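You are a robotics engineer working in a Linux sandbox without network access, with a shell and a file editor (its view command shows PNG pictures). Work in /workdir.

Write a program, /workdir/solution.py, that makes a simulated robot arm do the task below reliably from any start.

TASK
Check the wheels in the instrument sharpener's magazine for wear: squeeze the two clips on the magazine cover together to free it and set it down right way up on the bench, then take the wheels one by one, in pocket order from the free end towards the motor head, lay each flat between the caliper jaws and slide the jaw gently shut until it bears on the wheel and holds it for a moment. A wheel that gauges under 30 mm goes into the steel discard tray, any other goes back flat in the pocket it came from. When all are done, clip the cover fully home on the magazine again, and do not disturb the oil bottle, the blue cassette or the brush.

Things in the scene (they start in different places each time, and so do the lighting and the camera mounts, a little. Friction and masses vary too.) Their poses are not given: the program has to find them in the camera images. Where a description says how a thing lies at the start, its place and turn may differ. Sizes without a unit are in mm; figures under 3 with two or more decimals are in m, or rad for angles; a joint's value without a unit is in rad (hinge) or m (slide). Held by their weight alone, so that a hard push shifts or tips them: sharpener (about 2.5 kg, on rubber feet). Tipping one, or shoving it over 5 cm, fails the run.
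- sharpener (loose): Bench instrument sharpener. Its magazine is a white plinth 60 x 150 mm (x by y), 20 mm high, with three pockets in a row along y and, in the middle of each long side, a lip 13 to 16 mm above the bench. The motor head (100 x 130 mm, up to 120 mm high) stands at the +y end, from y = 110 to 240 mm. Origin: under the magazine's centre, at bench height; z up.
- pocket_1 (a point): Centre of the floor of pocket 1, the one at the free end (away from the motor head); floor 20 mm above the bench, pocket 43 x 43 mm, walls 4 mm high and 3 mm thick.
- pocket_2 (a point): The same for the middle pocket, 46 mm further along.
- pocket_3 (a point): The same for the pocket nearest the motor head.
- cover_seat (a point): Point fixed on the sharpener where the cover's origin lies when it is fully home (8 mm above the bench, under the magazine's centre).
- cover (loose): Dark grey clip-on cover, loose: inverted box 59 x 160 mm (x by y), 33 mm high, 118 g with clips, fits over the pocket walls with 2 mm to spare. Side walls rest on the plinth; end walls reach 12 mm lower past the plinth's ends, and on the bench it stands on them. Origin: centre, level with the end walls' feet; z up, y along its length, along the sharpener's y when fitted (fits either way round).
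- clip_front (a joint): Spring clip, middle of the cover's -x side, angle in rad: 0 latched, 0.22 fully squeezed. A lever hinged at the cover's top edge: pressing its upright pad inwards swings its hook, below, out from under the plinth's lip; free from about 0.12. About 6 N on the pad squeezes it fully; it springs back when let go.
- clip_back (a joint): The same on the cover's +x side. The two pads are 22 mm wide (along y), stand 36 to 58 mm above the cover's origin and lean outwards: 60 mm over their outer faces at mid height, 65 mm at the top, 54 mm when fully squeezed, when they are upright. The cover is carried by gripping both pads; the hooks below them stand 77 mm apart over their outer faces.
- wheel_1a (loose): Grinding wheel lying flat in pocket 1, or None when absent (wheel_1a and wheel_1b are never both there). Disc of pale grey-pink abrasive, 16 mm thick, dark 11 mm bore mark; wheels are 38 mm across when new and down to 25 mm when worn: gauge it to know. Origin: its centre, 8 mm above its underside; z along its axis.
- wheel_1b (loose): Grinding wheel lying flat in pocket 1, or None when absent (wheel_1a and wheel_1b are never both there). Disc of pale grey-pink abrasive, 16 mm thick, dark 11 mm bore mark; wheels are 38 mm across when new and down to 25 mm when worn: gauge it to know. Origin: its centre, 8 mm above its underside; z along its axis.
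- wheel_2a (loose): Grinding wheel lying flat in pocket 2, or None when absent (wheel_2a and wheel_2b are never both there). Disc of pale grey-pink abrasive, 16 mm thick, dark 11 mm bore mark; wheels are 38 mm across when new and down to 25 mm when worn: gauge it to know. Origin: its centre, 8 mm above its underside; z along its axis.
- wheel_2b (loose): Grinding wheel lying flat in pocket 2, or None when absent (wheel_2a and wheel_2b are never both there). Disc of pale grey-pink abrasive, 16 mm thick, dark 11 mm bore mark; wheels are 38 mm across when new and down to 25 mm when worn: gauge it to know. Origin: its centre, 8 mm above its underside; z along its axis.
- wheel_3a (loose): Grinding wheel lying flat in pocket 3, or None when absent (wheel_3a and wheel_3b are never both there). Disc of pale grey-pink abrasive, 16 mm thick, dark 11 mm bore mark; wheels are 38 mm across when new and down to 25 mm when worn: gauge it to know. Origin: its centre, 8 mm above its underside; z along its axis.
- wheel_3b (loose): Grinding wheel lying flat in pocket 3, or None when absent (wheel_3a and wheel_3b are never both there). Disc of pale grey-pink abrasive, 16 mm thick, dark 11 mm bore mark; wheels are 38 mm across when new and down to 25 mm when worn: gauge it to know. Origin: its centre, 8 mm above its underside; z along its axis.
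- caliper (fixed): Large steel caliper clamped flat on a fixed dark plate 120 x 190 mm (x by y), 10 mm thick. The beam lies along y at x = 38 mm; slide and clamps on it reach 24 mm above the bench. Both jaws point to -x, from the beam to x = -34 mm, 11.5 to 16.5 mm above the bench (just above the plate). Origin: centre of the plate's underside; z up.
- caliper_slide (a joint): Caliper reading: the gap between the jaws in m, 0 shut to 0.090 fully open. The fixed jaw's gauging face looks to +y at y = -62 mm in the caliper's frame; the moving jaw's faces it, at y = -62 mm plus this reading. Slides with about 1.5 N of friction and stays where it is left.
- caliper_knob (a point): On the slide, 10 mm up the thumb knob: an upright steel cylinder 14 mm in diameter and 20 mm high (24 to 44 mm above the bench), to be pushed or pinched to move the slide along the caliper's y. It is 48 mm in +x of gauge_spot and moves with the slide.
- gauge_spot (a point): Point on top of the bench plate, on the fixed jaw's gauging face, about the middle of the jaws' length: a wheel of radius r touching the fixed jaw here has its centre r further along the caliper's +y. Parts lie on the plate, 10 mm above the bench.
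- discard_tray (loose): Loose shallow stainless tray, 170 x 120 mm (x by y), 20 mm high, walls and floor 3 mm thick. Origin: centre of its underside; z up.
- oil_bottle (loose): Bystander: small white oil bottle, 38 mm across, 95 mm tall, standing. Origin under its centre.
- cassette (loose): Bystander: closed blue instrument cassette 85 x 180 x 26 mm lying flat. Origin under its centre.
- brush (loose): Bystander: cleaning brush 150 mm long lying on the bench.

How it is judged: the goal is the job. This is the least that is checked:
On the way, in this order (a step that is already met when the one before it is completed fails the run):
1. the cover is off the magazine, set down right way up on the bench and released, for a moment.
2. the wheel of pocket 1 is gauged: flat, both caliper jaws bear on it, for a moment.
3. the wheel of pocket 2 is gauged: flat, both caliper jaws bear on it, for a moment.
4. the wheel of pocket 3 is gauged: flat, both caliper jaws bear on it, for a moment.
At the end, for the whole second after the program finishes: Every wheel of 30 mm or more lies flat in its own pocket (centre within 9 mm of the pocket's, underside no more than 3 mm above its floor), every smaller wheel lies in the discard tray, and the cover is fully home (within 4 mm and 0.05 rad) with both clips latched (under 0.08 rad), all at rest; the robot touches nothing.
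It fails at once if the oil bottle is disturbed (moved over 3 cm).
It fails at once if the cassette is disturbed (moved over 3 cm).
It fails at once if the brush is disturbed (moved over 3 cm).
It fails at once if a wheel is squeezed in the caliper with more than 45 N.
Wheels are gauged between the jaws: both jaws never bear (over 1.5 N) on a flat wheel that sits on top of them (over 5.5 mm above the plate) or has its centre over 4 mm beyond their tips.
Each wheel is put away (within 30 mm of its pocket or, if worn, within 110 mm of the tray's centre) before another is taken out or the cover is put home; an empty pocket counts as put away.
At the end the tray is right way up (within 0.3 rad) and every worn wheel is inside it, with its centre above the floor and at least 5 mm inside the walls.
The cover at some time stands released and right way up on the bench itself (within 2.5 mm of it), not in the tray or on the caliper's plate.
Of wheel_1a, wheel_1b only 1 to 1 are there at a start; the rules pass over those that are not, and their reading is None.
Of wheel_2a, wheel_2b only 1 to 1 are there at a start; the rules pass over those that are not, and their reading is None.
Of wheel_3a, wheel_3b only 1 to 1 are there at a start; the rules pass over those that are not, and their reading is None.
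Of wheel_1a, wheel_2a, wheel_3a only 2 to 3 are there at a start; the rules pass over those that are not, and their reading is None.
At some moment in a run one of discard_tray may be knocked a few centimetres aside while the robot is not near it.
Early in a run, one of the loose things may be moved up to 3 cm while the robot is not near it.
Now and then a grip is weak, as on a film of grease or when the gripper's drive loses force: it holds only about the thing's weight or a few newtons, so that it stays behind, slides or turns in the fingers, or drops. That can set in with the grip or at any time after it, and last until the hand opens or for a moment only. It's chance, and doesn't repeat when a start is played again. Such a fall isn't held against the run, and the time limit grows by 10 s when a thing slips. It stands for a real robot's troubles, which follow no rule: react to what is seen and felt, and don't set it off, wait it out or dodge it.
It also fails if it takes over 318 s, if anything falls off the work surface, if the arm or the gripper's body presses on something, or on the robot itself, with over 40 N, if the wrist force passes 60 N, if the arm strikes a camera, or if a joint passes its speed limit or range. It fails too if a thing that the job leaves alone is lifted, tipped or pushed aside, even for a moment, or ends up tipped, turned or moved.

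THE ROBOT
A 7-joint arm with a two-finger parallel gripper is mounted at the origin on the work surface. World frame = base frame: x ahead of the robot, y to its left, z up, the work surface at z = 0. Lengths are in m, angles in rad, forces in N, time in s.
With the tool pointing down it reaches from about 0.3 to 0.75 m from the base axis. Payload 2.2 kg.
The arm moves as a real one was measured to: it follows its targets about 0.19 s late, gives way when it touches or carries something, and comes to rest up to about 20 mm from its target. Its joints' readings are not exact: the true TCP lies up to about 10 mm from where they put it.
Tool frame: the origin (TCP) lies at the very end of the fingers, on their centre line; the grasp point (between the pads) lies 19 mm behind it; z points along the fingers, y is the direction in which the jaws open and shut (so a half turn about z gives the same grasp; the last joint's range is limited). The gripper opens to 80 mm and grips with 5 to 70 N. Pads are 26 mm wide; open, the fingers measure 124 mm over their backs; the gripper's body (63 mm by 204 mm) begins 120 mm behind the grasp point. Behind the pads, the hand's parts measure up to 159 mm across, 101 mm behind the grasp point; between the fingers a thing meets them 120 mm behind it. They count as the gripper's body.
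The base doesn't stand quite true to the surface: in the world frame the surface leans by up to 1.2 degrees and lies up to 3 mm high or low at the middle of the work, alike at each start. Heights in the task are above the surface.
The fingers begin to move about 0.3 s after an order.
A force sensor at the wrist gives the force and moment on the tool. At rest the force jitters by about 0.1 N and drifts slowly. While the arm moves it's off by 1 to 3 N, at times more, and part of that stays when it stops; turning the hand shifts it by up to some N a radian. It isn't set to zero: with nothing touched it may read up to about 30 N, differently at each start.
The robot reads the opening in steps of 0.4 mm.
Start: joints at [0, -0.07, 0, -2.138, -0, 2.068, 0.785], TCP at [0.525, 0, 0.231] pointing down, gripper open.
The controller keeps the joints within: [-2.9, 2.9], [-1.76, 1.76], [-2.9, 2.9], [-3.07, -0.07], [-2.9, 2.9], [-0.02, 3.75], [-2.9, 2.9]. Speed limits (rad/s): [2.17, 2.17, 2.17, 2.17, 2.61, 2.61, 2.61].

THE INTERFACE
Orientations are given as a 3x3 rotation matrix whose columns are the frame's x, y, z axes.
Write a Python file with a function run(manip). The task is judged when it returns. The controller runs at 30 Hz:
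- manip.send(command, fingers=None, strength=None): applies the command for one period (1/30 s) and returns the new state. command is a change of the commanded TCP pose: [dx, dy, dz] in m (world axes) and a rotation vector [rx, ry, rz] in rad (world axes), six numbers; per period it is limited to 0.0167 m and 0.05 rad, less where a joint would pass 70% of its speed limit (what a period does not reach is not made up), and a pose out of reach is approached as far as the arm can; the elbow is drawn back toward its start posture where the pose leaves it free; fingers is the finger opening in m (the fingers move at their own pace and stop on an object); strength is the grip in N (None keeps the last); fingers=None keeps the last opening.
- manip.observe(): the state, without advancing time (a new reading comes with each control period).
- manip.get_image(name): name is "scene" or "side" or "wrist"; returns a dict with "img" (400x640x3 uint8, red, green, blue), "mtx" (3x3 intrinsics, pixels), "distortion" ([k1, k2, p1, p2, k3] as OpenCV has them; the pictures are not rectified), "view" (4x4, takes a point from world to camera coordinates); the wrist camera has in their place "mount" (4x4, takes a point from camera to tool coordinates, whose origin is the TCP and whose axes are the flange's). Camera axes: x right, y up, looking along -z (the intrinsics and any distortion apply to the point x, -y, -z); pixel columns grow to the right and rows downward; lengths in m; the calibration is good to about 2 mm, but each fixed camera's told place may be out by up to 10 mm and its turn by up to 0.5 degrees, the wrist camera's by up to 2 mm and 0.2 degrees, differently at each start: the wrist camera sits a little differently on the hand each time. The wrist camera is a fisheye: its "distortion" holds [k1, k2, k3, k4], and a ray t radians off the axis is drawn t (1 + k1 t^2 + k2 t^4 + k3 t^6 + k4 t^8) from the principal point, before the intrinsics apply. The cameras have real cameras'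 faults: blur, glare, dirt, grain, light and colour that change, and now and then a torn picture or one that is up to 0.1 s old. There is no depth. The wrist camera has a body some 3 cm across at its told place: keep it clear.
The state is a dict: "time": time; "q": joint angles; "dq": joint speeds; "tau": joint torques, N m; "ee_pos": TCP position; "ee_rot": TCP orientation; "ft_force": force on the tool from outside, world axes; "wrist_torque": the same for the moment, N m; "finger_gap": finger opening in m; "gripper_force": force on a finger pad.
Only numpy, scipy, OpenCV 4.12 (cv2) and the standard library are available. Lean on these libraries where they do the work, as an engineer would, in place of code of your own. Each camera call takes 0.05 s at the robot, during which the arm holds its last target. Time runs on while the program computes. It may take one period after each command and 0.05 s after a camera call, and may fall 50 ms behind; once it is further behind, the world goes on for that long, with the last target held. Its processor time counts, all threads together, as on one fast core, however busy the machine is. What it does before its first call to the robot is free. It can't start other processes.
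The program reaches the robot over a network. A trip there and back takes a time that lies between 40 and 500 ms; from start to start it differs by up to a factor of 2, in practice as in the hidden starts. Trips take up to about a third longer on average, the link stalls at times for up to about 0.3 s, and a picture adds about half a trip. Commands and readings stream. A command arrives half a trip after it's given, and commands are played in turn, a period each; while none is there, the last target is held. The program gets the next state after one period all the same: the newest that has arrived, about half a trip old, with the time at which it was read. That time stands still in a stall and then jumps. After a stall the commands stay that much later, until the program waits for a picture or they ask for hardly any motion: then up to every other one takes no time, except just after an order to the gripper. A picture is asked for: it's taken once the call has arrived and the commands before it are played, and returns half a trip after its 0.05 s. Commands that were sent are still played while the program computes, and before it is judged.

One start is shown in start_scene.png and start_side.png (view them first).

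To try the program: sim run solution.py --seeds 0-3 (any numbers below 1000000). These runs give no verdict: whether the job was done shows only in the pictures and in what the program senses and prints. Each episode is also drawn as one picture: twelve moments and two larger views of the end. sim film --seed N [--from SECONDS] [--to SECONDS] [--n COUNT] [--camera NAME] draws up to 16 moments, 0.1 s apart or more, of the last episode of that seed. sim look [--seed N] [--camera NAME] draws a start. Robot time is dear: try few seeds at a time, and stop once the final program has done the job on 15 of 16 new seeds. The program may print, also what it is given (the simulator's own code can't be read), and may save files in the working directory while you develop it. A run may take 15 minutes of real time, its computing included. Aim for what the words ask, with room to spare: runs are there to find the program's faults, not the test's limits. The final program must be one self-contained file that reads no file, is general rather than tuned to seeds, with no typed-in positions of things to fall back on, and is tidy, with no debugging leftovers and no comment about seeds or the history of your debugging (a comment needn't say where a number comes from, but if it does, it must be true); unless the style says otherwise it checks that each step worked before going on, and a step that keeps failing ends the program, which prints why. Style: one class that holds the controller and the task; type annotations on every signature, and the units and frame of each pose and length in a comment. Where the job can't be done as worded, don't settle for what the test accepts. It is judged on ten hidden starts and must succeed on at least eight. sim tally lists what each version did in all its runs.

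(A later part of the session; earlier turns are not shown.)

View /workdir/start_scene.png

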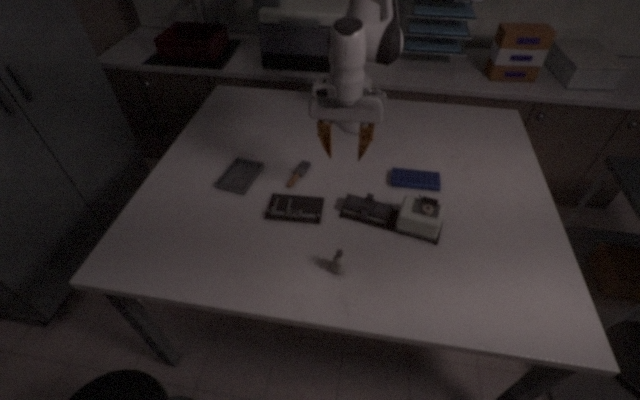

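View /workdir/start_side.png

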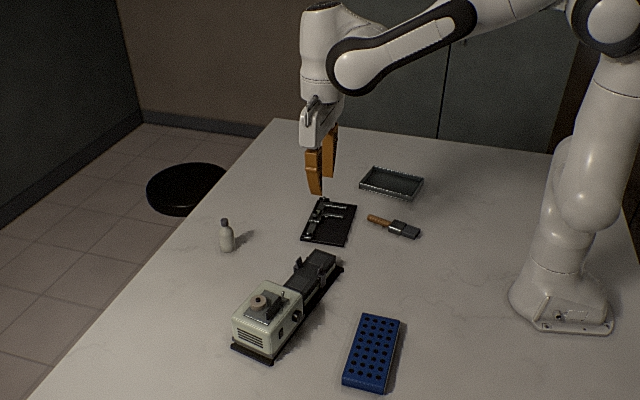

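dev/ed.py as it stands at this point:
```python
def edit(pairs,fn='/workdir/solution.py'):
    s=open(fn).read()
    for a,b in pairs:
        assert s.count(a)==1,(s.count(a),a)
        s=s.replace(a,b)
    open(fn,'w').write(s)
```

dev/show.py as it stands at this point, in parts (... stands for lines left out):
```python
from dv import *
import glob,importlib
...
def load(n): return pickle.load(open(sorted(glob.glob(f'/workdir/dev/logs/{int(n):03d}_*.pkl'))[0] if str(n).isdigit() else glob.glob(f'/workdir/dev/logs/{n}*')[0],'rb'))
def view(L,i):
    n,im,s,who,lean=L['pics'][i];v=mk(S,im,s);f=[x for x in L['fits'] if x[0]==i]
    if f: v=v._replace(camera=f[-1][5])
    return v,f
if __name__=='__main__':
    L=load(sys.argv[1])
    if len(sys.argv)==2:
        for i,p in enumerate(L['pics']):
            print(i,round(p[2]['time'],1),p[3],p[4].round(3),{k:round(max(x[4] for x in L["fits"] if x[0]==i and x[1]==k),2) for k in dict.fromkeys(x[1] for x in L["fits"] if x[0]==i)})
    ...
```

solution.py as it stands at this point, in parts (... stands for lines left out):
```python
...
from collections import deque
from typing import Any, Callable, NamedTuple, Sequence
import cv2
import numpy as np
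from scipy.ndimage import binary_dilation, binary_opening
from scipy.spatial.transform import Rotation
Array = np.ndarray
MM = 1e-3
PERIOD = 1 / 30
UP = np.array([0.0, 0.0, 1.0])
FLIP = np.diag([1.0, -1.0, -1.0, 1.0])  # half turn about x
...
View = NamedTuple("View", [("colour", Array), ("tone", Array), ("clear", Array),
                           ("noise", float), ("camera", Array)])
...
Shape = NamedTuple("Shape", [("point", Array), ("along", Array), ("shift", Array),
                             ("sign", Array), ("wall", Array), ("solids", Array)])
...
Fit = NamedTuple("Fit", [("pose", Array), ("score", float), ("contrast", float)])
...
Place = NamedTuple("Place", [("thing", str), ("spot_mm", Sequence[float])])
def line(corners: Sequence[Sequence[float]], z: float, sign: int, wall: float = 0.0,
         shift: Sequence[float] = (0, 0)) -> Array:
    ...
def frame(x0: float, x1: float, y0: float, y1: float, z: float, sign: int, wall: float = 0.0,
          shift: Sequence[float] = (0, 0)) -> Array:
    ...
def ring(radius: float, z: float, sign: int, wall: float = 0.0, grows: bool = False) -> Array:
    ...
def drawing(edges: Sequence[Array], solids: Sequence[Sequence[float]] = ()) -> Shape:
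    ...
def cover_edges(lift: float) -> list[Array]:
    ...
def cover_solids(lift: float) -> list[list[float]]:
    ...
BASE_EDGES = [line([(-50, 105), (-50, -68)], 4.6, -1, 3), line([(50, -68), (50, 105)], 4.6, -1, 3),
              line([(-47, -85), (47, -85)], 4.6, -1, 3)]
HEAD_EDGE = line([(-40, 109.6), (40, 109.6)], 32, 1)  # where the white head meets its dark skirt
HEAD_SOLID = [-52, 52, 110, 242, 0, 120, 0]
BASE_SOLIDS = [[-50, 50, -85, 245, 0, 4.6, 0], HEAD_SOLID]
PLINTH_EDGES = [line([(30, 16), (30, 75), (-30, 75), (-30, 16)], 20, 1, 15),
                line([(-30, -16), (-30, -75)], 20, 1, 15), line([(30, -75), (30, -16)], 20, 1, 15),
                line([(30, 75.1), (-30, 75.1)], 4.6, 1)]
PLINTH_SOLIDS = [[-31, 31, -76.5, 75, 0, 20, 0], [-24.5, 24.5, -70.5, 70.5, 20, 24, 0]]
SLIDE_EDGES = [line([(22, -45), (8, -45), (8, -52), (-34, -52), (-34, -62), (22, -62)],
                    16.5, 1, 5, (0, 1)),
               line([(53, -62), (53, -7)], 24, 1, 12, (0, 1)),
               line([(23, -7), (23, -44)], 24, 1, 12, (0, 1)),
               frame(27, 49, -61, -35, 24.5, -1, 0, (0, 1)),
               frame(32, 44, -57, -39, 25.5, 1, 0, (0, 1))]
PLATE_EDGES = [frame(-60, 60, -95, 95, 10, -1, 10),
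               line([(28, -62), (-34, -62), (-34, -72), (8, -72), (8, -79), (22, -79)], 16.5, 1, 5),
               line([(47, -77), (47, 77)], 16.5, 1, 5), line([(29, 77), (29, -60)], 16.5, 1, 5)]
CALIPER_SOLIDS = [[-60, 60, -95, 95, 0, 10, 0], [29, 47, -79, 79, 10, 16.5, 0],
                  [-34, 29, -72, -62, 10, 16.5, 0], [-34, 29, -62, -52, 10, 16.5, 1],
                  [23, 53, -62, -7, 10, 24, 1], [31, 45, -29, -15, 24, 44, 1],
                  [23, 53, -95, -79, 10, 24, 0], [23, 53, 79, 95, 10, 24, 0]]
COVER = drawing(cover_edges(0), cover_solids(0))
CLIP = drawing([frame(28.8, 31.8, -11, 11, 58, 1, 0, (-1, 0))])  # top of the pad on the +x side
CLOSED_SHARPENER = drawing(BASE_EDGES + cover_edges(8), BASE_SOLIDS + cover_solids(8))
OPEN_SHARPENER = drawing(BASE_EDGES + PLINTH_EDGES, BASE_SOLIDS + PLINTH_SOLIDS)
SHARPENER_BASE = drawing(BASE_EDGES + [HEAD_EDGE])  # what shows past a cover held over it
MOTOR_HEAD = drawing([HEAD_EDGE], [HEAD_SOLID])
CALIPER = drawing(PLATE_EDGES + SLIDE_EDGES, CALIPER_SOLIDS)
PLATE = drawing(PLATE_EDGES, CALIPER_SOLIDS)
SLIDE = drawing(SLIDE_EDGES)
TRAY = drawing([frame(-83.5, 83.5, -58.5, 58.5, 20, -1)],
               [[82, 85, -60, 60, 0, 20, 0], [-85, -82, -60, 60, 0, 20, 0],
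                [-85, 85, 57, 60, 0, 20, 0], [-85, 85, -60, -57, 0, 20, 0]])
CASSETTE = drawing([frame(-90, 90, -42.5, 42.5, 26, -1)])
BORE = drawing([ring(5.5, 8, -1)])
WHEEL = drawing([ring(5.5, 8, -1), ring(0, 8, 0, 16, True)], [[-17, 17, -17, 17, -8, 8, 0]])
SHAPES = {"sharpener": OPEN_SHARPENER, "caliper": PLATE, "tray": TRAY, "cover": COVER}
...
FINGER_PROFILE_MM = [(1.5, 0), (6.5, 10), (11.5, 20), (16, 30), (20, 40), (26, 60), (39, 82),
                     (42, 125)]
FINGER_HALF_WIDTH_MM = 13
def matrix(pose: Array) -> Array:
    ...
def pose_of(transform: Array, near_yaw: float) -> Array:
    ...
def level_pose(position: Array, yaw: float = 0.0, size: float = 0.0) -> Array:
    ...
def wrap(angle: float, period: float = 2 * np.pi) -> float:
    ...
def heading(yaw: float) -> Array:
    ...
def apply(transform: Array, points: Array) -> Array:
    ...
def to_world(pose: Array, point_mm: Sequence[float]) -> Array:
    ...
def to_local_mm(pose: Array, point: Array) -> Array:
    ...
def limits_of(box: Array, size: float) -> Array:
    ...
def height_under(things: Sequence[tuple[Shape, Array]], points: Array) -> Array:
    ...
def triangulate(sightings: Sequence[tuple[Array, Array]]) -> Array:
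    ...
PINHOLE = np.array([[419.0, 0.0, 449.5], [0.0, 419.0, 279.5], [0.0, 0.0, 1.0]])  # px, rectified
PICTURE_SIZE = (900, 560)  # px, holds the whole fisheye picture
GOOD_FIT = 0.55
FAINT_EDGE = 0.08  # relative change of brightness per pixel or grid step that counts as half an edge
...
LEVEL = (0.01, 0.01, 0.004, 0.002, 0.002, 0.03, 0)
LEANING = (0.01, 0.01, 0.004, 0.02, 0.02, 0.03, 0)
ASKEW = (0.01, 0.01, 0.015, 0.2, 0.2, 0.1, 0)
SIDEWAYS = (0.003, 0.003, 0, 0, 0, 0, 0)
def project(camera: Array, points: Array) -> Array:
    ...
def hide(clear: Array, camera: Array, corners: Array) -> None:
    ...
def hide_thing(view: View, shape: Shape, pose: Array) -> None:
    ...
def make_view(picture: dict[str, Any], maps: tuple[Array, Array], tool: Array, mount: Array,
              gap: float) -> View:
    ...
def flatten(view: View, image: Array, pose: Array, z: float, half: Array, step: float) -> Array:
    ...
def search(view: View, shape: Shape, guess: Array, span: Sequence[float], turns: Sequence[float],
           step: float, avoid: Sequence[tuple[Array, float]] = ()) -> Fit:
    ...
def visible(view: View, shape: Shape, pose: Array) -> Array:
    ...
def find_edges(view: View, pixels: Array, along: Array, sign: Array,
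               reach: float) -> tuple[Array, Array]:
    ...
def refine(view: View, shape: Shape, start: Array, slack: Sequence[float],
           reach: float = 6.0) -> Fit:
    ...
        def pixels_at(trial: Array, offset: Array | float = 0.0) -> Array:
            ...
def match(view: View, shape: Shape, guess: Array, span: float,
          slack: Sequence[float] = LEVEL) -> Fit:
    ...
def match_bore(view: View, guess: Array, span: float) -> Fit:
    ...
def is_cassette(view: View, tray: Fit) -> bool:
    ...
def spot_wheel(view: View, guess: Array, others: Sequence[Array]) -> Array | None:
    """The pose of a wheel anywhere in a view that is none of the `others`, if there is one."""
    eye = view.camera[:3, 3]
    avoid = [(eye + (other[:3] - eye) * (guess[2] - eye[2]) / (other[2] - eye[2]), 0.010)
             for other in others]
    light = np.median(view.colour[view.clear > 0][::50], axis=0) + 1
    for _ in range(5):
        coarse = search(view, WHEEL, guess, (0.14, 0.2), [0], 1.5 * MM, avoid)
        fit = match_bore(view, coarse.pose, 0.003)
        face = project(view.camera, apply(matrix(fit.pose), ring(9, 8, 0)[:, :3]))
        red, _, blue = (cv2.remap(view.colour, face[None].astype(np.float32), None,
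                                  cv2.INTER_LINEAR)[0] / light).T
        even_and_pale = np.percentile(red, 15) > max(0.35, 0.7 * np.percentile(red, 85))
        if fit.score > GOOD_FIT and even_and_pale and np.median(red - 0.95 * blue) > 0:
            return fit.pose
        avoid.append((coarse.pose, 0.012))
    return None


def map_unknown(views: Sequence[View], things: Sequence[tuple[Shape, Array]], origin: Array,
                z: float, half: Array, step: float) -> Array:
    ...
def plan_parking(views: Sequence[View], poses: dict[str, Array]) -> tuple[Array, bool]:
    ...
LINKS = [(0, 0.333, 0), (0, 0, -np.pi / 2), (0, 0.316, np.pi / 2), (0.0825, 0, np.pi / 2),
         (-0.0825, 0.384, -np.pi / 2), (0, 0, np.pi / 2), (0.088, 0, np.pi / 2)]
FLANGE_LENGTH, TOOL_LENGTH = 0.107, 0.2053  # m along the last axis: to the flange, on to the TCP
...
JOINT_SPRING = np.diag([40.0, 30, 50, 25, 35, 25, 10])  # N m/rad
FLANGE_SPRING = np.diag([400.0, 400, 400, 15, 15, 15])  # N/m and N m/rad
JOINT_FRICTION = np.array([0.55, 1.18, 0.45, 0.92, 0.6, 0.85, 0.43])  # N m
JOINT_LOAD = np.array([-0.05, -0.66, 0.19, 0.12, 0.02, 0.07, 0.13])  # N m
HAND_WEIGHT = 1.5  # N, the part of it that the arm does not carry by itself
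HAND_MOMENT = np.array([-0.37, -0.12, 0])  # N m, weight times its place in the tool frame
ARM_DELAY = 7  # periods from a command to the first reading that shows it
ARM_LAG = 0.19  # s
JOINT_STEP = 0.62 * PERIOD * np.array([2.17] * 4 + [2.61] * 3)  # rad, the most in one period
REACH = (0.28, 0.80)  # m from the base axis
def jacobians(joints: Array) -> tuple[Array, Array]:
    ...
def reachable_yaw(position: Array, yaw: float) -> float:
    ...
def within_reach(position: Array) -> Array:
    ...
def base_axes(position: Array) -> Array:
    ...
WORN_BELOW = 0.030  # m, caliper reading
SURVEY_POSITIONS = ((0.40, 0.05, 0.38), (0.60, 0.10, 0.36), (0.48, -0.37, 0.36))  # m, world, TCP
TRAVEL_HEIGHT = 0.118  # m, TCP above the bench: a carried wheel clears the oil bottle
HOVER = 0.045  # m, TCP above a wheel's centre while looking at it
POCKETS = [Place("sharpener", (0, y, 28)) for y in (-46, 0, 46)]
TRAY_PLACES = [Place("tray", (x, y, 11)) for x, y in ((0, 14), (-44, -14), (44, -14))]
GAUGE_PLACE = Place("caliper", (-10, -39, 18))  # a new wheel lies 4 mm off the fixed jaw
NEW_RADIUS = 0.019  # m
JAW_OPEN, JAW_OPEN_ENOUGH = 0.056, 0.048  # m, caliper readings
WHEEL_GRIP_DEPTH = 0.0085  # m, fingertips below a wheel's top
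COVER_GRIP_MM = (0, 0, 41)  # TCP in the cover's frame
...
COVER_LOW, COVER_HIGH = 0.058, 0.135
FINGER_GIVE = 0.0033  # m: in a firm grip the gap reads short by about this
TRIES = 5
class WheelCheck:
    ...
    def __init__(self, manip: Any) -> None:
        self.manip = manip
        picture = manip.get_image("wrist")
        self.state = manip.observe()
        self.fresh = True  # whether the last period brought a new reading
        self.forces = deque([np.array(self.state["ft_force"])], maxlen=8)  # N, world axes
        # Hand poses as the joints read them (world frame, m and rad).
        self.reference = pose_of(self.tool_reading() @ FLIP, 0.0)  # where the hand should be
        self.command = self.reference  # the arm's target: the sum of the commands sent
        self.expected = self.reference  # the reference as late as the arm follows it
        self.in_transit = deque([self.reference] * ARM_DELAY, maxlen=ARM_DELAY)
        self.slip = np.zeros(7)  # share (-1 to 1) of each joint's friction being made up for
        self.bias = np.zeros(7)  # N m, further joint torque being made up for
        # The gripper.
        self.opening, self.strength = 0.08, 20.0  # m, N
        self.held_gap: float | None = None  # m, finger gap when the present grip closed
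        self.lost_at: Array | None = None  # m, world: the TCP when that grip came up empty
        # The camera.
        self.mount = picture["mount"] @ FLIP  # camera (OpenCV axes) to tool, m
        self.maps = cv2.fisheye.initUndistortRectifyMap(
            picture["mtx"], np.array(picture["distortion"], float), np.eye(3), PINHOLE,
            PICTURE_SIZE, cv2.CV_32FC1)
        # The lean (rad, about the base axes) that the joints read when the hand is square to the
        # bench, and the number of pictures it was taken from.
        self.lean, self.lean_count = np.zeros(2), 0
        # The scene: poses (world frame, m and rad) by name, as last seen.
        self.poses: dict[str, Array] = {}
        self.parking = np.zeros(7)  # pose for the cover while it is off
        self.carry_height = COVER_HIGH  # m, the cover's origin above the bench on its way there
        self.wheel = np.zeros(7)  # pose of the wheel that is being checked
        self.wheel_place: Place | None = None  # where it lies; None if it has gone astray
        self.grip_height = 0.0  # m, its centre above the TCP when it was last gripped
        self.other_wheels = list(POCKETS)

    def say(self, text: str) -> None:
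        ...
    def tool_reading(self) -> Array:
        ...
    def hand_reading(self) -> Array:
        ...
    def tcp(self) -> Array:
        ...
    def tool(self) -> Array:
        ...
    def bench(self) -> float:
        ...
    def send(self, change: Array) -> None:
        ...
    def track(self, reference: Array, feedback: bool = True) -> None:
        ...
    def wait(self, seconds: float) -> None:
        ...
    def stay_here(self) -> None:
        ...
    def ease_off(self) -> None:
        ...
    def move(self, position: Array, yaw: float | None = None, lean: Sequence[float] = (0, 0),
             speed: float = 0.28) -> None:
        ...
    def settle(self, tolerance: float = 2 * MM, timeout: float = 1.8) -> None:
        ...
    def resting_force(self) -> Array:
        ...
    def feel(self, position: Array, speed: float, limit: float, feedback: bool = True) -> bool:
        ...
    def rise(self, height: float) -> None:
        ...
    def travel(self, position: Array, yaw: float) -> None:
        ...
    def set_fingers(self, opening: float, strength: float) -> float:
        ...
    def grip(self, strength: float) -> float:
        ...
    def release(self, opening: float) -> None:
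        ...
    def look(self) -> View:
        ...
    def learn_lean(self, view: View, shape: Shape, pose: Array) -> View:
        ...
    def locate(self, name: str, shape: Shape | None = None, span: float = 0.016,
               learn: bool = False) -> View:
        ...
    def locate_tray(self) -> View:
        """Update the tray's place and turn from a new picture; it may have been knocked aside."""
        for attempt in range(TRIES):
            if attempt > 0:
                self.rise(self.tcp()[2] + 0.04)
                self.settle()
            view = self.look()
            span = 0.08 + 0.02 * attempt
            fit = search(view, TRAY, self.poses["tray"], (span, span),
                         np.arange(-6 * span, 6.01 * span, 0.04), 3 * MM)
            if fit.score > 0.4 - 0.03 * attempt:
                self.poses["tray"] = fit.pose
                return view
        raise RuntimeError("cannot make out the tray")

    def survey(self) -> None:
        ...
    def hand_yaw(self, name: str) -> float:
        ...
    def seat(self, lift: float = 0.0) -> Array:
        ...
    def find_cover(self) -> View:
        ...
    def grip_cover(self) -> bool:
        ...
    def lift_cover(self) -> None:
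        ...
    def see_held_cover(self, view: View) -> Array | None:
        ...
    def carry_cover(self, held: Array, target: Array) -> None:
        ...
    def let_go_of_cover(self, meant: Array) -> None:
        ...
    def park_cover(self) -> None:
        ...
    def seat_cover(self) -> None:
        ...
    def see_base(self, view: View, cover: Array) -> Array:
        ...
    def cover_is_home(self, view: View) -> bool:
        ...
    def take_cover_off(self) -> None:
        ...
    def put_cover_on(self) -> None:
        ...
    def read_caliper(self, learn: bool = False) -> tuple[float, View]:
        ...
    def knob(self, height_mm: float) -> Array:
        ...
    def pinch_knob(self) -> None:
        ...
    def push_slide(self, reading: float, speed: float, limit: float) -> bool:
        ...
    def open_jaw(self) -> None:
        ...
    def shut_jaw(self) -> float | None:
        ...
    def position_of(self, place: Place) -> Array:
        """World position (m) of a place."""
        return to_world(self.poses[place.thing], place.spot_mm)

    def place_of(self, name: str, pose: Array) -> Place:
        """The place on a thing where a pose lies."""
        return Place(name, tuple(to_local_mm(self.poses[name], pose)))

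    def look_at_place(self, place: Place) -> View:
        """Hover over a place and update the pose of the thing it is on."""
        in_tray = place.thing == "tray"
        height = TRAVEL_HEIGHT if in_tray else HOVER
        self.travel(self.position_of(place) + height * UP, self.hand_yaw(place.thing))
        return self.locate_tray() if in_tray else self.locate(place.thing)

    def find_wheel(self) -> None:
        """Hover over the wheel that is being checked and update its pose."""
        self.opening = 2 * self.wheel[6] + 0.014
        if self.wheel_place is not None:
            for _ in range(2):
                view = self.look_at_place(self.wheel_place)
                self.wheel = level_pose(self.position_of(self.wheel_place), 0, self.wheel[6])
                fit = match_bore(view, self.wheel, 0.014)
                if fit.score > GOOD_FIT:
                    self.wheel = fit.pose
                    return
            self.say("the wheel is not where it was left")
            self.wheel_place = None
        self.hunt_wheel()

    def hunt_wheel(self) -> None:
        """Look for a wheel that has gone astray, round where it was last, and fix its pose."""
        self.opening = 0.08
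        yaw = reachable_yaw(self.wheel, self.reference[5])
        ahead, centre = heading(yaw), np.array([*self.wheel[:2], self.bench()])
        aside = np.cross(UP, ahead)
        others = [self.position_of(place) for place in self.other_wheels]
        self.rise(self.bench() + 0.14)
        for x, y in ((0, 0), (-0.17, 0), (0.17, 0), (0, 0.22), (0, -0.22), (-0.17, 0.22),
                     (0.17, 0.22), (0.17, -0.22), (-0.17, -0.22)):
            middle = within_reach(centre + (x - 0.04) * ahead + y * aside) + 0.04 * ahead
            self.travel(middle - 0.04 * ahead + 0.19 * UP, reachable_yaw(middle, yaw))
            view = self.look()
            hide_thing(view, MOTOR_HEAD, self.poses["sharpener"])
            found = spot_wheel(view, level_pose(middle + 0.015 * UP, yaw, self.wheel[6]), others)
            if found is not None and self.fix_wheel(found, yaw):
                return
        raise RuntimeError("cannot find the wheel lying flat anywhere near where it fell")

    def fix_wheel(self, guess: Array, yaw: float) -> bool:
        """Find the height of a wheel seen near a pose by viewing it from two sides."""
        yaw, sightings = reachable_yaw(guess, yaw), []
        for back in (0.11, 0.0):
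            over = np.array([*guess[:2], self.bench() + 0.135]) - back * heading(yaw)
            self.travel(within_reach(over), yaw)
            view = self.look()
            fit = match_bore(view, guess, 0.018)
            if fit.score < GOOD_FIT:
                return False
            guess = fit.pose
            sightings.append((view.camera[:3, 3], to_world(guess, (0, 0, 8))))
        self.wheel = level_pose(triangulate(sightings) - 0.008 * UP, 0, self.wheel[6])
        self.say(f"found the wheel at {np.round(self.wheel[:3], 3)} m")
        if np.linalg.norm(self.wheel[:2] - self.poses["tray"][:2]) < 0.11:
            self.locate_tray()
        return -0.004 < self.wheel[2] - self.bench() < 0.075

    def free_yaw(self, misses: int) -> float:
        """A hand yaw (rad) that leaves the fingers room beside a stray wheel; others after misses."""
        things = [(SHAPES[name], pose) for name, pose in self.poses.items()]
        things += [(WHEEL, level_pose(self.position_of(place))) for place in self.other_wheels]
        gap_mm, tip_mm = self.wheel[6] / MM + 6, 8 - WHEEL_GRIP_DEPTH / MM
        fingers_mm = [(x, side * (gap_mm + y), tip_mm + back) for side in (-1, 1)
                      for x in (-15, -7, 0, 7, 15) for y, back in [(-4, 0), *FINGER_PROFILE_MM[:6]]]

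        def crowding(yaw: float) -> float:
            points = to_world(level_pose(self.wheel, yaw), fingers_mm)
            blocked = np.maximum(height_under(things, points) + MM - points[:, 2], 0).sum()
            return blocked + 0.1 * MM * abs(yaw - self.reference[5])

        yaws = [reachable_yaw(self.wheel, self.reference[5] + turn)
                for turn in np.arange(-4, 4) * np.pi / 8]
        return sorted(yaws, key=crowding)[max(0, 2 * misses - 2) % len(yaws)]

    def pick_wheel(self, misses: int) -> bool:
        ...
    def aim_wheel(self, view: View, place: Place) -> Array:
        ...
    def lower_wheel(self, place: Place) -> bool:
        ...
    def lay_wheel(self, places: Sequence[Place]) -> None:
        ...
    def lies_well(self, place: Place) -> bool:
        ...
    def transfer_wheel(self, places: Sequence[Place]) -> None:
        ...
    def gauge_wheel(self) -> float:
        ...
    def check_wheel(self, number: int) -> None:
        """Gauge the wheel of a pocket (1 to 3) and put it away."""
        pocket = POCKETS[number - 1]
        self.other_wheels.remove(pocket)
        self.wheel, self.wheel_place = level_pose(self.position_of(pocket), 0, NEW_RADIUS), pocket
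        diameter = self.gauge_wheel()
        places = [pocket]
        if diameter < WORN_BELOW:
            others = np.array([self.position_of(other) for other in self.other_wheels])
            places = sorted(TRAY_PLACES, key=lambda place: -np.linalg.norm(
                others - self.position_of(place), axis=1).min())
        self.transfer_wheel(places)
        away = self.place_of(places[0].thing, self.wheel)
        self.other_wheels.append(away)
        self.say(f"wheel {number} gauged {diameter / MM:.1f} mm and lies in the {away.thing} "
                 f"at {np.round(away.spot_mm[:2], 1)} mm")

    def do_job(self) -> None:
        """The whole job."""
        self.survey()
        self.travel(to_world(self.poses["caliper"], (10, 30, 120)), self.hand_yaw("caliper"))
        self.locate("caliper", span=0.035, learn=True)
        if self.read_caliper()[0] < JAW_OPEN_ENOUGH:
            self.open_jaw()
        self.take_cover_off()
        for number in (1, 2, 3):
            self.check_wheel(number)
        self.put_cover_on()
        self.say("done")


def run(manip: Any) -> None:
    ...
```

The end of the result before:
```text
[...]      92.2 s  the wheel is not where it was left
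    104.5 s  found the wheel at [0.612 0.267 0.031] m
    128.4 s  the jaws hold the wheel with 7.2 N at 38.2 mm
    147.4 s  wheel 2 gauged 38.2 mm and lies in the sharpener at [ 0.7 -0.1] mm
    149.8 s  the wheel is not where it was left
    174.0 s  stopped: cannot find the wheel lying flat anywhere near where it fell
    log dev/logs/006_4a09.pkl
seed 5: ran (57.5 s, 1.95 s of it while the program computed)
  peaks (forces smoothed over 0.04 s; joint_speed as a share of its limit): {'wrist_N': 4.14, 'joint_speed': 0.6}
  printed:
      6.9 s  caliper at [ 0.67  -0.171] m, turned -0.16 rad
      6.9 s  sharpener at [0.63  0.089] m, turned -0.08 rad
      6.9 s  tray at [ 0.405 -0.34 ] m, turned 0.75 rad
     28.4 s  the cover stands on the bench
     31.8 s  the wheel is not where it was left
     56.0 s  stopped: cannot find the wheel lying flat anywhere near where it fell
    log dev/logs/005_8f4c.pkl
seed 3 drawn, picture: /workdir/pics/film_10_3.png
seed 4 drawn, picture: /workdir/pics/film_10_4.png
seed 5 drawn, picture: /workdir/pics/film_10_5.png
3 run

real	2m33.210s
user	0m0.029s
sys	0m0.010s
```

```bash
cd /workdir/dev; python3 show.py 5 | cut -c1-150 | head -24; python3 show.py 6 | cut -c1-150 | sed -n '12,60p'
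```

```text
0 0.1 _init<run<run<main [0. 0.] {}
1 2.3 survey<do_job<run<run [0. 0.] {}
2 4.2 survey<do_job<run<run [0. 0.] {}
3 6.9 survey<do_job<run<run [0. 0.] {}
4 10.2 locate<do_job<run<run [0. 0.] {}
5 10.3 locate<do_job<run<run [0. 0.] {'PLATE': np.float64(0.84)}
6 10.6 locate<read_caliper<do_job<run [-0.021  0.006] {'PLATE': np.float64(0.84), 'CALIPER': np.float64(0.97)}
7 14.5 locate<take_cover_off<do_job<run [-0.021  0.006] {'CLOSED_SHARPENER': np.float64(0.99)}
8 15.6 find_cover<take_cover_off<do_job<run [-0.023  0.002] {}
9 15.7 find_cover<take_cover_off<do_job<run [-0.023  0.002] {}
10 15.8 find_cover<take_cover_off<do_job<run [-0.023  0.002] {'COVER': np.float64(0.98)}
11 21.7 park_cover<take_cover_off<do_job<run [-0.023  0.002] {'COVER': np.float64(0.78)}
12 28.4 find_cover<take_cover_off<do_job<run [-0.023  0.002] {'COVER': np.float64(0.89)}
13 31.0 locate<look_at_place<find_wheel<transfer_wheel [-0.023  0.002] {'OPEN_SHARPENER': np.float64(0.98), 'BORE': np.float64(0.13)}
14 31.8 locate<look_at_place<find_wheel<transfer_wheel [-0.023  0.002] {'OPEN_SHARPENER': np.float64(0.98), 'BORE': np.float64(0.33)}
15 34.9 hunt_wheel<find_wheel<transfer_wheel<gauge_wheel [-0.023  0.002] {}
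16 35.0 hunt_wheel<find_wheel<transfer_wheel<gauge_wheel [-0.023  0.002] {'BORE': np.float64(0.6)}
17 37.1 hunt_wheel<find_wheel<transfer_wheel<gauge_wheel [-0.023  0.002] {'BORE': np.float64(0.6)}
18 39.9 hunt_wheel<find_wheel<transfer_wheel<gauge_wheel [-0.023  0.002] {}
19 40.0 hunt_wheel<find_wheel<transfer_wheel<gauge_wheel [-0.023  0.002] {}
20 40.1 hunt_wheel<find_wheel<transfer_wheel<gauge_wheel [-0.023  0.002] {'BORE': np.float64(0.73)}
21 42.8 hunt_wheel<find_wheel<transfer_wheel<gauge_wheel [-0.023  0.002] {'BORE': np.float64(0.6)}
22 45.5 hunt_wheel<find_wheel<transfer_wheel<gauge_wheel [-0.023  0.002] {'BORE': np.float64(0.6)}
23 48.0 hunt_wheel<find_wheel<transfer_wheel<gauge_wheel [-0.023  0.002] {'BORE': np.float64(0.8)}
11 24.8 find_cover<take_cover_off<do_job<run [-0.017  0.001] {'COVER': np.float64(0.98)}
12 30.1 park_cover<take_cover_off<do_job<run [-0.017  0.001] {'COVER': np.float64(0.82)}
13 37.8 find_cover<take_cover_off<do_job<run [-0.017  0.001] {'COVER': np.float64(0.98)}
14 40.7 locate<look_at_place<find_wheel<transfer_wheel [-0.017  0.001] {'OPEN_SHARPENER': np.float64(0.98), 'BORE': np.float64(0.93)}
15 50.0 locate<look_at_place<lower_wheel<lay_wheel [-0.017  0.001] {'PLATE': np.float64(0.71), 'BORE': np.float64(0.93)}
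16 54.5 locate<look_at_place<find_wheel<transfer_wheel [-0.017  0.001] {'PLATE': np.float64(0.92), 'BORE': np.float64(0.93)}
17 56.1 locate<read_caliper<pinch_knob<shut_jaw [-0.017  0.001] {'PLATE': np.float64(0.97), 'CALIPER': np.float64(0.98)}
18 63.5 locate<read_caliper<shut_jaw<gauge_wheel [-0.017  0.002] {'PLATE': np.float64(0.91), 'CALIPER': np.float64(0.95), 'BORE': np.float64(0.93)}
19 66.5 locate<read_caliper<open_jaw<gauge_wheel [-0.017  0.002] {'PLATE': np.float64(0.9), 'CALIPER': np.float64(0.95)}
20 68.1 locate<look_at_place<find_wheel<transfer_wheel [-0.017  0.002] {'PLATE': np.float64(0.81), 'BORE': np.float64(0.93)}
21 76.0 locate_tray<look_at_place<lower_wheel<lay_wheel [-0.017  0.002] {}
22 76.2 locate_tray<look_at_place<lower_wheel<lay_wheel [-0.017  0.002] {}
23 76.3 locate_tray<look_at_place<lower_wheel<lay_wheel [-0.017  0.002] {}
24 77.5 locate_tray<look_at_place<lower_wheel<lay_wheel [-0.017  0.002] {}
25 78.7 locate_tray<look_at_place<lower_wheel<lay_wheel [-0.017  0.002] {'BORE': np.float64(0.93)}
26 85.4 locate_tray<look_at_place<find_wheel<transfer_wheel [-0.017  0.002] {}
27 86.7 locate_tray<look_at_place<find_wheel<transfer_wheel [-0.017  0.002] {'BORE': np.float64(0.93)}
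28 91.2 locate<look_at_place<find_wheel<transfer_wheel [-0.017  0.002] {'OPEN_SHARPENER': np.float64(0.98), 'BORE': np.float64(0.4)}
29 92.2 locate<look_at_place<find_wheel<transfer_wheel [-0.017  0.002] {'OPEN_SHARPENER': np.float64(0.96), 'BORE': np.float64(0.33)}
30 95.5 hunt_wheel<find_wheel<transfer_wheel<gauge_wheel [-0.017  0.002] {'BORE': np.float64(0.8)}
31 97.6 hunt_wheel<find_wheel<transfer_wheel<gauge_wheel [-0.017  0.002] {'BORE': np.float64(0.4)}
32 100.3 hunt_wheel<find_wheel<transfer_wheel<gauge_wheel [-0.017  0.002] {}
33 100.4 hunt_wheel<find_wheel<transfer_wheel<gauge_wheel [-0.017  0.002] {}
34 100.5 hunt_wheel<find_wheel<transfer_wheel<gauge_wheel [-0.017  0.002] {'BORE': np.float64(0.93)}
35 103.0 fix_wheel<hunt_wheel<find_wheel<transfer_wheel [-0.017  0.002] {'BORE': np.float64(0.93)}
36 104.5 fix_wheel<hunt_wheel<find_wheel<transfer_wheel [-0.017  0.002] {'BORE': np.float64(0.93)}
37 105.8 pick_wheel<transfer_wheel<gauge_wheel<check_wheel [-0.017  0.002] {'BORE': np.float64(0.93)}
38 115.2 locate<look_at_place<lower_wheel<lay_wheel [-0.017  0.002] {'PLATE': np.float64(0.9), 'BORE': np.float64(0.93)}
39 120.2 locate<look_at_place<find_wheel<transfer_wheel [-0.017  0.002] {'PLATE': np.float64(0.92), 'BORE': np.float64(0.93)}
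40 121.7 locate<read_caliper<pinch_knob<shut_jaw [-0.017  0.002] {'PLATE': np.float64(0.98), 'CALIPER': np.float64(0.98)}
41 128.2 locate<read_caliper<shut_jaw<gauge_wheel [-0.017  0.003] {'PLATE': np.float64(0.93), 'CALIPER': np.float64(0.94), 'BORE': np.float64(0.93)}
42 131.0 locate<read_caliper<open_jaw<gauge_wheel [-0.017  0.003] {'PLATE': np.float64(0.9), 'CALIPER': np.float64(0.95)}
43 132.6 locate<look_at_place<find_wheel<transfer_wheel [-0.017  0.003] {'PLATE': np.float64(0.86), 'BORE': np.float64(0.93)}
44 141.5 locate<look_at_place<lower_wheel<lay_wheel [-0.017  0.003] {'OPEN_SHARPENER': np.float64(0.98), 'BORE': np.float64(0.93)}
45 143.1 locate<lower_wheel<lay_wheel<transfer_wheel [-0.017  0.003] {'OPEN_SHARPENER': np.float64(0.92), 'BORE': np.float64(0.93)}
46 147.4 locate<look_at_place<find_wheel<transfer_wheel [-0.017  0.003] {'OPEN_SHARPENER': np.float64(0.96), 'BORE': np.float64(0.93)}
47 149.1 locate<look_at_place<find_wheel<transfer_wheel [-0.017  0.003] {'OPEN_SHARPENER': np.float64(0.94), 'BORE': np.float64(0.2)}
48 149.8 locate<look_at_place<find_wheel<transfer_wheel [-0.017  0.003] {'OPEN_SHARPENER': np.float64(0.93), 'BORE': np.float64(0.4)}
49 153.2 hunt_wheel<find_wheel<transfer_wheel<gauge_wheel [-0.017  0.003] {'BORE': np.float64(0.93)}
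50 155.2 hunt_wheel<find_wheel<transfer_wheel<gauge_wheel [-0.017  0.003] {'BORE': np.float64(0.53)}
51 158.0 hunt_wheel<find_wheel<transfer_wheel<gauge_wheel [-0.017  0.003] {}
52 158.1 hunt_wheel<find_wheel<transfer_wheel<gauge_wheel [-0.017  0.003] {}
53 158.2 hunt_wheel<find_wheel<transfer_wheel<gauge_wheel [-0.017  0.003] {'BORE': np.float64(0.89)}
54 160.4 hunt_wheel<find_wheel<transfer_wheel<gauge_wheel [-0.017  0.003] {}
55 160.5 hunt_wheel<find_wheel<transfer_wheel<gauge_wheel [-0.017  0.003] {}
56 160.6 hunt_wheel<find_wheel<transfer_wheel<gauge_wheel [-0.017  0.003] {}
57 160.7 hunt_wheel<find_wheel<transfer_wheel<gauge_wheel [-0.017  0.003] {'BORE': np.float64(0.93)}
58 163.9 hunt_wheel<find_wheel<transfer_wheel<gauge_wheel [-0.017  0.003] {'BORE': np.float64(0.6)}
59 166.7 hunt_wheel<find_wheel<transfer_wheel<gauge_wheel [-0.017  0.003] {'BORE': np.float64(0.93)}
```

```bash
cd /workdir/dev; sed -i 's/k:round(max(x\[4\] for x in L\["fits"\] if x\[0\]==i and x\[1\]==k),2)/k:round(float(max(x[4] for x in L["fits"] if x[0]==i and x[1]==k)),2)/' show.py; python3 show.py 6 "(14,28,47,23,24,26)" 1.15; cp m1.png m2.png; python3 show.py 5 "(13,16)" 1.6
```

View /workdir/dev/m1.png

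View /workdir/dev/m2.png

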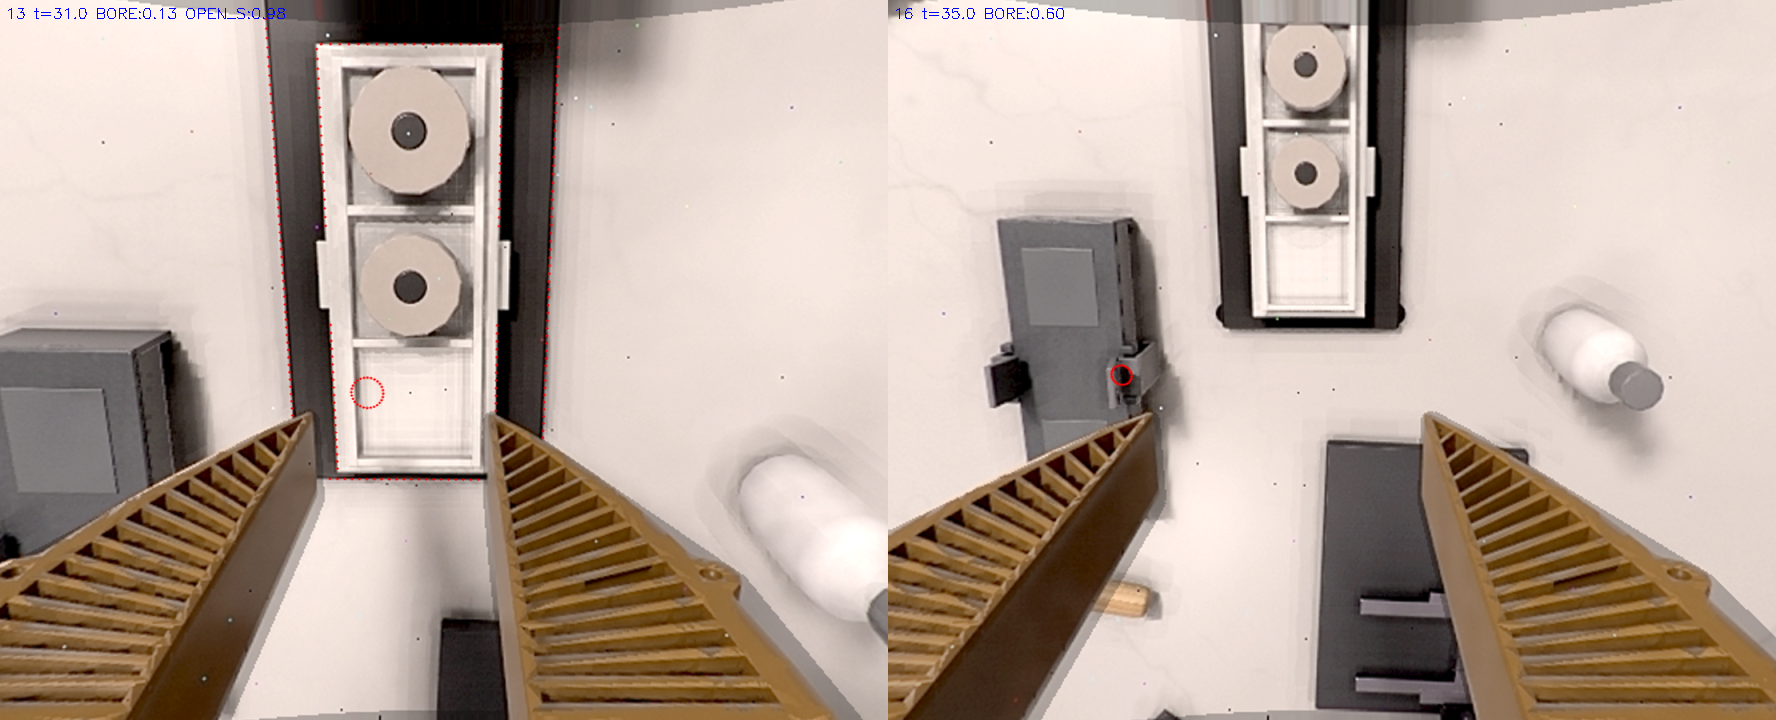

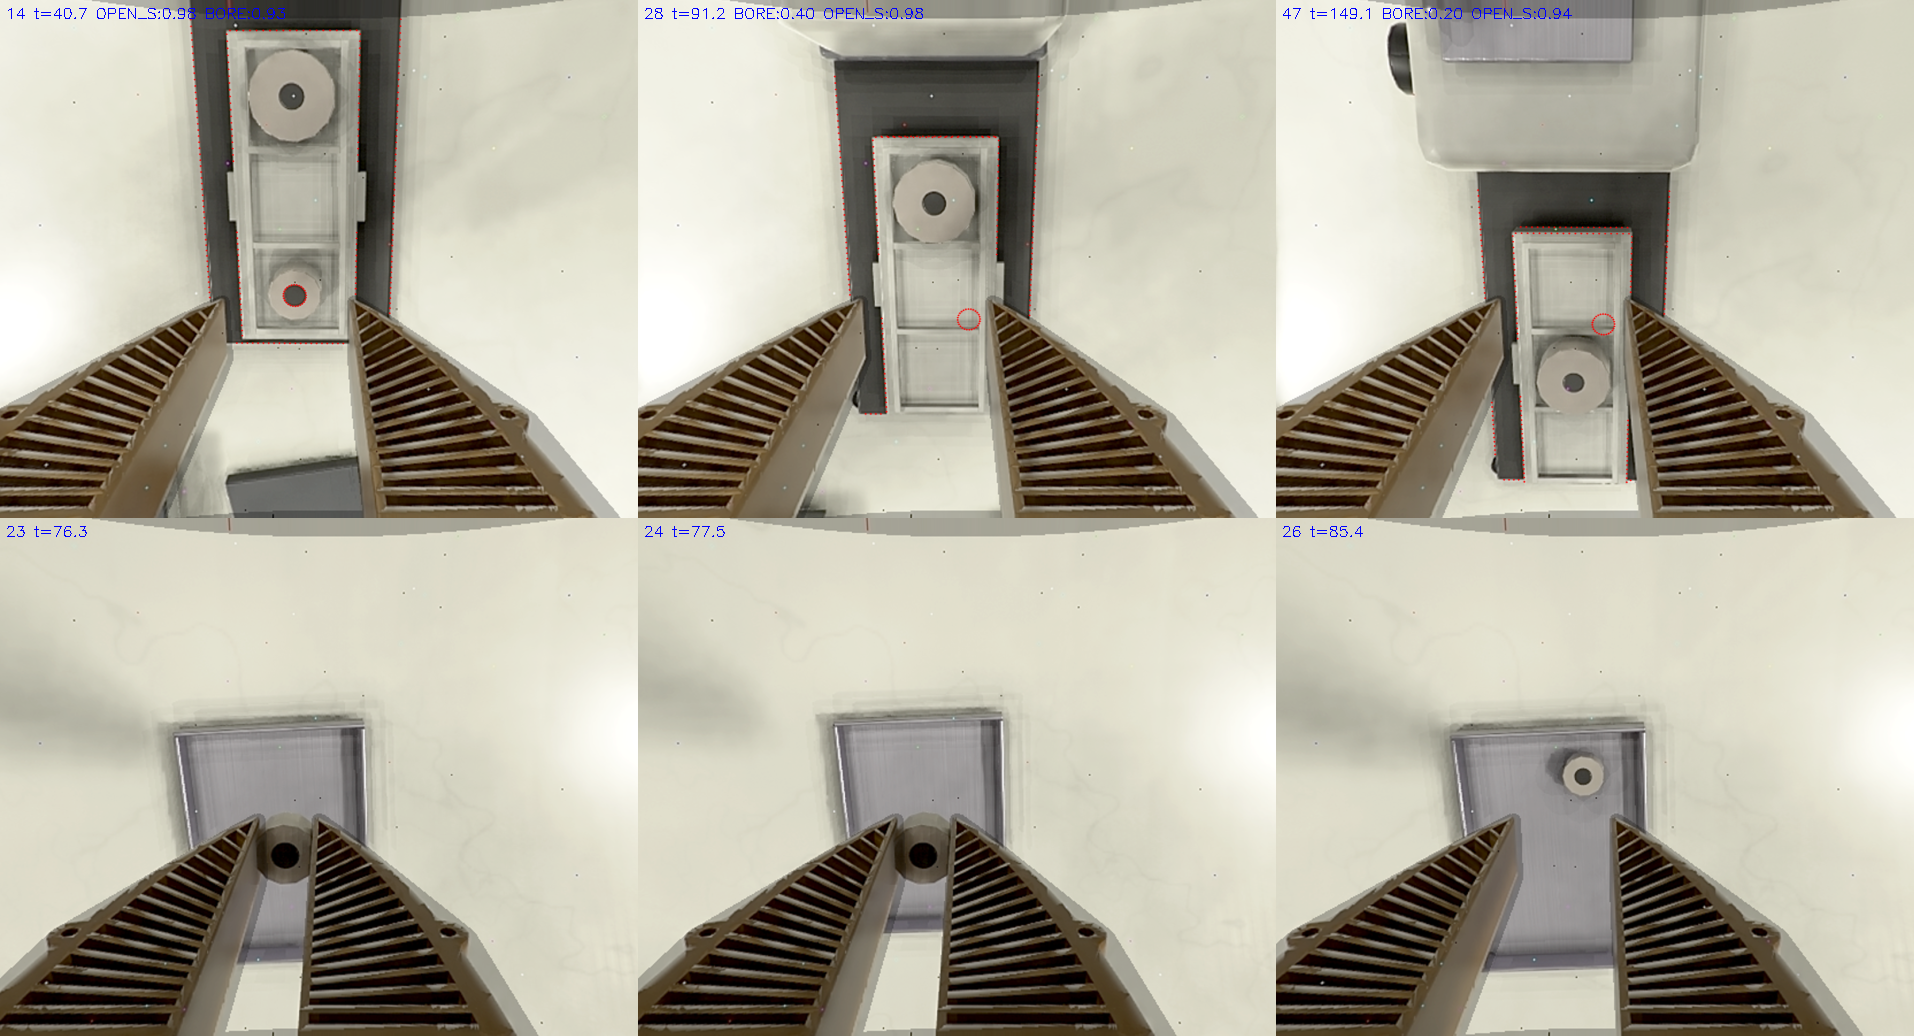

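```bash
cd /workdir/dev; python3 - <<'E'
from ed import edit
s=open('/workdir/solution.py').read()
def between(a,b): i=s.index(a);return s[i:s.index(b,i)]
edit([
(between('    def look_at_place(','    def hunt_wheel'),'''    def look_at_place(self, place: Place) -> View:
        """Hover over a place and update the pose of the thing it is on."""
        yaw = self.hand_yaw(place.thing)
        if place.thing == "tray":  # with the camera over its middle
            self.travel(self.poses["tray"][:3] + (TRAVEL_HEIGHT + 0.01) * UP - 0.05 * heading(yaw),
                        yaw)
            return self.locate_tray()
        self.travel(self.position_of(place) + HOVER * UP, yaw)
        return self.locate(place.thing)

    def see_wheel(self, view: View, place: Place) -> Array | None:
        """The pose of a wheel that a view shows at a place, if there is one."""
        fit = match_bore(view, level_pose(self.position_of(place), 0, self.wheel[6]), 0.014)
        return fit.pose if fit.score > GOOD_FIT else None

    def take_stock(self) -> None:
        """Note which pockets hold a wheel; one that seems empty gets a second look."""
        self.opening = 2 * NEW_RADIUS + 0.014
        view = self.look_at_place(POCKETS[0])
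        self.other_wheels = [pocket for pocket in POCKETS
                             if self.see_wheel(view, pocket) is not None
                             or self.see_wheel(self.look_at_place(pocket), pocket) is not None]

    def find_wheel(self) -> None:
        """Hover over the wheel that is being checked and update its pose."""
        self.opening = 2 * self.wheel[6] + 0.014
        if self.wheel_place is not None:
            for _ in range(2):
                seen = self.see_wheel(self.look_at_place(self.wheel_place), self.wheel_place)
                if seen is not None:
                    self.wheel = seen
                    return
            self.say("the wheel is not where it was left")
            self.wheel[:3], self.wheel_place = self.position_of(self.wheel_place), None
        self.hunt_wheel()

'''),
('''        self.other_wheels = list(POCKETS)
''','''        self.other_wheels: list[Place] = []  # where the rest lie
'''),
('''        self.other_wheels.remove(pocket)
''','''        if pocket not in self.other_wheels:
            self.say(f"pocket {number} is empty")
            return
        self.other_wheels.remove(pocket)
'''),
('''            others = np.array([self.position_of(other) for other in self.other_wheels])
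            places = sorted(TRAY_PLACES, key=lambda place: -np.linalg.norm(
                others - self.position_of(place), axis=1).min())
''','''            places = sorted(TRAY_PLACES, reverse=True,
                            key=lambda place: self.nearest_other(self.position_of(place)))
'''),
('''    def look_at_place(''','''    def nearest_other(self, position: Array) -> float:
        """Distance (m) from a position (m, world) to the nearest of the other wheels."""
        return min((np.linalg.norm(self.position_of(place) - position[:3])
                    for place in self.other_wheels), default=np.inf)

    def look_at_place('''),
(between('''        self.wheel = level_pose(triangulate(''','    def free_yaw'),'''        centre = triangulate(sightings) - 0.008 * UP
        if np.linalg.norm(centre[:2] - self.poses["tray"][:2]) < 0.11:
            self.locate_tray()
        if not -0.004 < centre[2] - self.bench() < 0.075 or self.nearest_other(centre) < 0.012:
            return False
        self.say(f"found the wheel at {np.round(centre, 3)} m")
        self.wheel = level_pose(centre, 0, self.wheel[6])
        return True

'''),
('/ (other[2] - eye[2]), 0.010)','/ (other[2] - eye[2]), 0.015)'),
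('''        for number in (1, 2, 3):''','''        self.take_stock()
        for number in (1, 2, 3):'''),
('if fit.score > 0.4 - 0.03 * attempt:','if fit.score > 0.38 - 0.03 * attempt:'),
])
E
python3 - <<'E'
s=open('tail.py').read()
s=s.replace("_init0 =","""_search0 = search
def search(view, shape, *a, **k):
    f = _search0(view, shape, *a, **k)
    if shape is TRAY: _LOG['fits'].append((len(_LOG['pics']) - 1, 'TRAY', f.pose.copy(), f.pose.copy(), f.score, view.camera.copy(), f.score))
    return f
_init0 =""")
open('tail.py','w').write(s)
E
sed -n '/def hunt_wheel/,/def lower_wheel/p' ../solution.py
```

```text
    def hunt_wheel(self) -> None:
        """Look for a wheel that has gone astray, round where it was last, and fix its pose."""
        self.opening = 0.08
        yaw = reachable_yaw(self.wheel, self.reference[5])
        ahead, centre = heading(yaw), np.array([*self.wheel[:2], self.bench()])
        aside = np.cross(UP, ahead)
        others = [self.position_of(place) for place in self.other_wheels]
        self.rise(self.bench() + 0.14)
        for x, y in ((0, 0), (-0.17, 0), (0.17, 0), (0, 0.22), (0, -0.22), (-0.17, 0.22),
                     (0.17, 0.22), (0.17, -0.22), (-0.17, -0.22)):
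            middle = within_reach(centre + (x - 0.04) * ahead + y * aside) + 0.04 * ahead
            self.travel(middle - 0.04 * ahead + 0.19 * UP, reachable_yaw(middle, yaw))
            view = self.look()
            hide_thing(view, MOTOR_HEAD, self.poses["sharpener"])
            found = spot_wheel(view, level_pose(middle + 0.015 * UP, yaw, self.wheel[6]), others)
            if found is not None and self.fix_wheel(found, yaw):
                return
        raise RuntimeError("cannot find the wheel lying flat anywhere near where it fell")

    def fix_wheel(self, guess: Array, yaw: float) -> bool:
        """Find the height of a wheel seen near a pose by viewing it from two sides."""
        yaw, sightings = reachable_yaw(guess, yaw), []
        for back in (0.11, 0.0):
            over = np.array([*guess[:2], self.bench() + 0.135]) - back * heading(yaw)
            self.travel(within_reach(over), yaw)
            view = self.look()
            fit = match_bore(view, guess, 0.018)
            if fit.score < GOOD_FIT:
                return False
            guess = fit.pose
            sightings.append((view.camera[:3, 3], to_world(guess, (0, 0, 8))))
        centre = triangulate(sightings) - 0.008 * UP
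        if np.linalg.norm(centre[:2] - self.poses["tray"][:2]) < 0.11:
            self.locate_tray()
        if not -0.004 < centre[2] - self.bench() < 0.075 or self.nearest_other(centre) < 0.012:
            return False
        self.say(f"found the wheel at {np.round(centre, 3)} m")
        self.wheel = level_pose(centre, 0, self.wheel[6])
        return True

    def free_yaw(self, misses: int) -> float:
        """A hand yaw (rad) that leaves the fingers room beside a stray wheel; others after misses."""
        things = [(SHAPES[name], pose) for name, pose in self.poses.items()]
        things += [(WHEEL, level_pose(self.position_of(place))) for place in self.other_wheels]
        gap_mm, tip_mm = self.wheel[6] / MM + 6, 8 - WHEEL_GRIP_DEPTH / MM
        fingers_mm = [(x, side * (gap_mm + y), tip_mm + back) for side in (-1, 1)
                      for x in (-15, -7, 0, 7, 15) for y, back in [(-4, 0), *FINGER_PROFILE_MM[:6]]]

        def crowding(yaw: float) -> float:
            points = to_world(level_pose(self.wheel, yaw), fingers_mm)
            blocked = np.maximum(height_under(things, points) + MM - points[:, 2], 0).sum()
            return blocked + 0.1 * MM * abs(yaw - self.reference[5])

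        yaws = [reachable_yaw(self.wheel, self.reference[5] + turn)
                for turn in np.arange(-4, 4) * np.pi / 8]
        return sorted(yaws, key=crowding)[max(0, 2 * misses - 2) % len(yaws)]

    def pick_wheel(self, misses: int) -> bool:
        """Take the wheel, just seen from above, by its rim and lift it, after some misses."""
        self.opening = 2 * self.wheel[6] + 0.014
        if self.wheel_place is None:
            self.travel(self.wheel[:3] + 0.06 * UP, self.free_yaw(misses))
            fit = match_bore(self.look(), self.wheel, 0.012)
            if fit.score < GOOD_FIT:
                return False
            self.wheel = fit.pose
        top = self.wheel[:3] + 0.008 * UP
        if self.wheel_place is not None and self.wheel_place.thing == "caliper":
            # A small wheel is taken a little off centre, to keep the pads off the fixed jaw.
            clear_mm = FINGER_HALF_WIDTH_MM + 2.5 - 62 - to_local_mm(self.poses["caliper"], top)[1]
            top += np.clip(clear_mm, 0, 3) * MM * heading(self.poses["caliper"][5] + np.pi / 2)
        self.move(top + 0.007 * UP)
        self.settle()
        if self.feel(top - WHEEL_GRIP_DEPTH * UP, 0.03, 5):
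            self.ease_off()
            if self.tcp()[2] > top[2] - 4 * MM:
                self.say("the fingers met something beside the wheel")
                self.wheel_place = None
                return False
        self.settle(1.2 * MM, 0.5)
        width = self.grip(20)
        if not 0.020 < width < 0.044:
            self.say(f"the fingers closed to {width / MM:.1f} mm, which is no wheel")
            self.release(0.054)
            self.wheel_place = None
            return False
        self.grip_height = self.wheel[2] - self.tcp()[2]
        self.move(self.reference[:3] + 0.022 * UP, speed=0.08)
        self.wait(0.2)
        return True

    def aim_wheel(self, view: View, place: Place) -> Array:
        """The TCP position (m, world) that puts the held wheel on a place, both just seen."""
        held = level_pose(self.tcp() + self.grip_height * UP)
        fit = match_bore(view, held, 0.012)
        centre = fit.pose[:3] if fit.score > GOOD_FIT else held[:3]
        return self.tcp() + self.position_of(place) - centre

    def lower_wheel(self, place: Place) -> bool:
```

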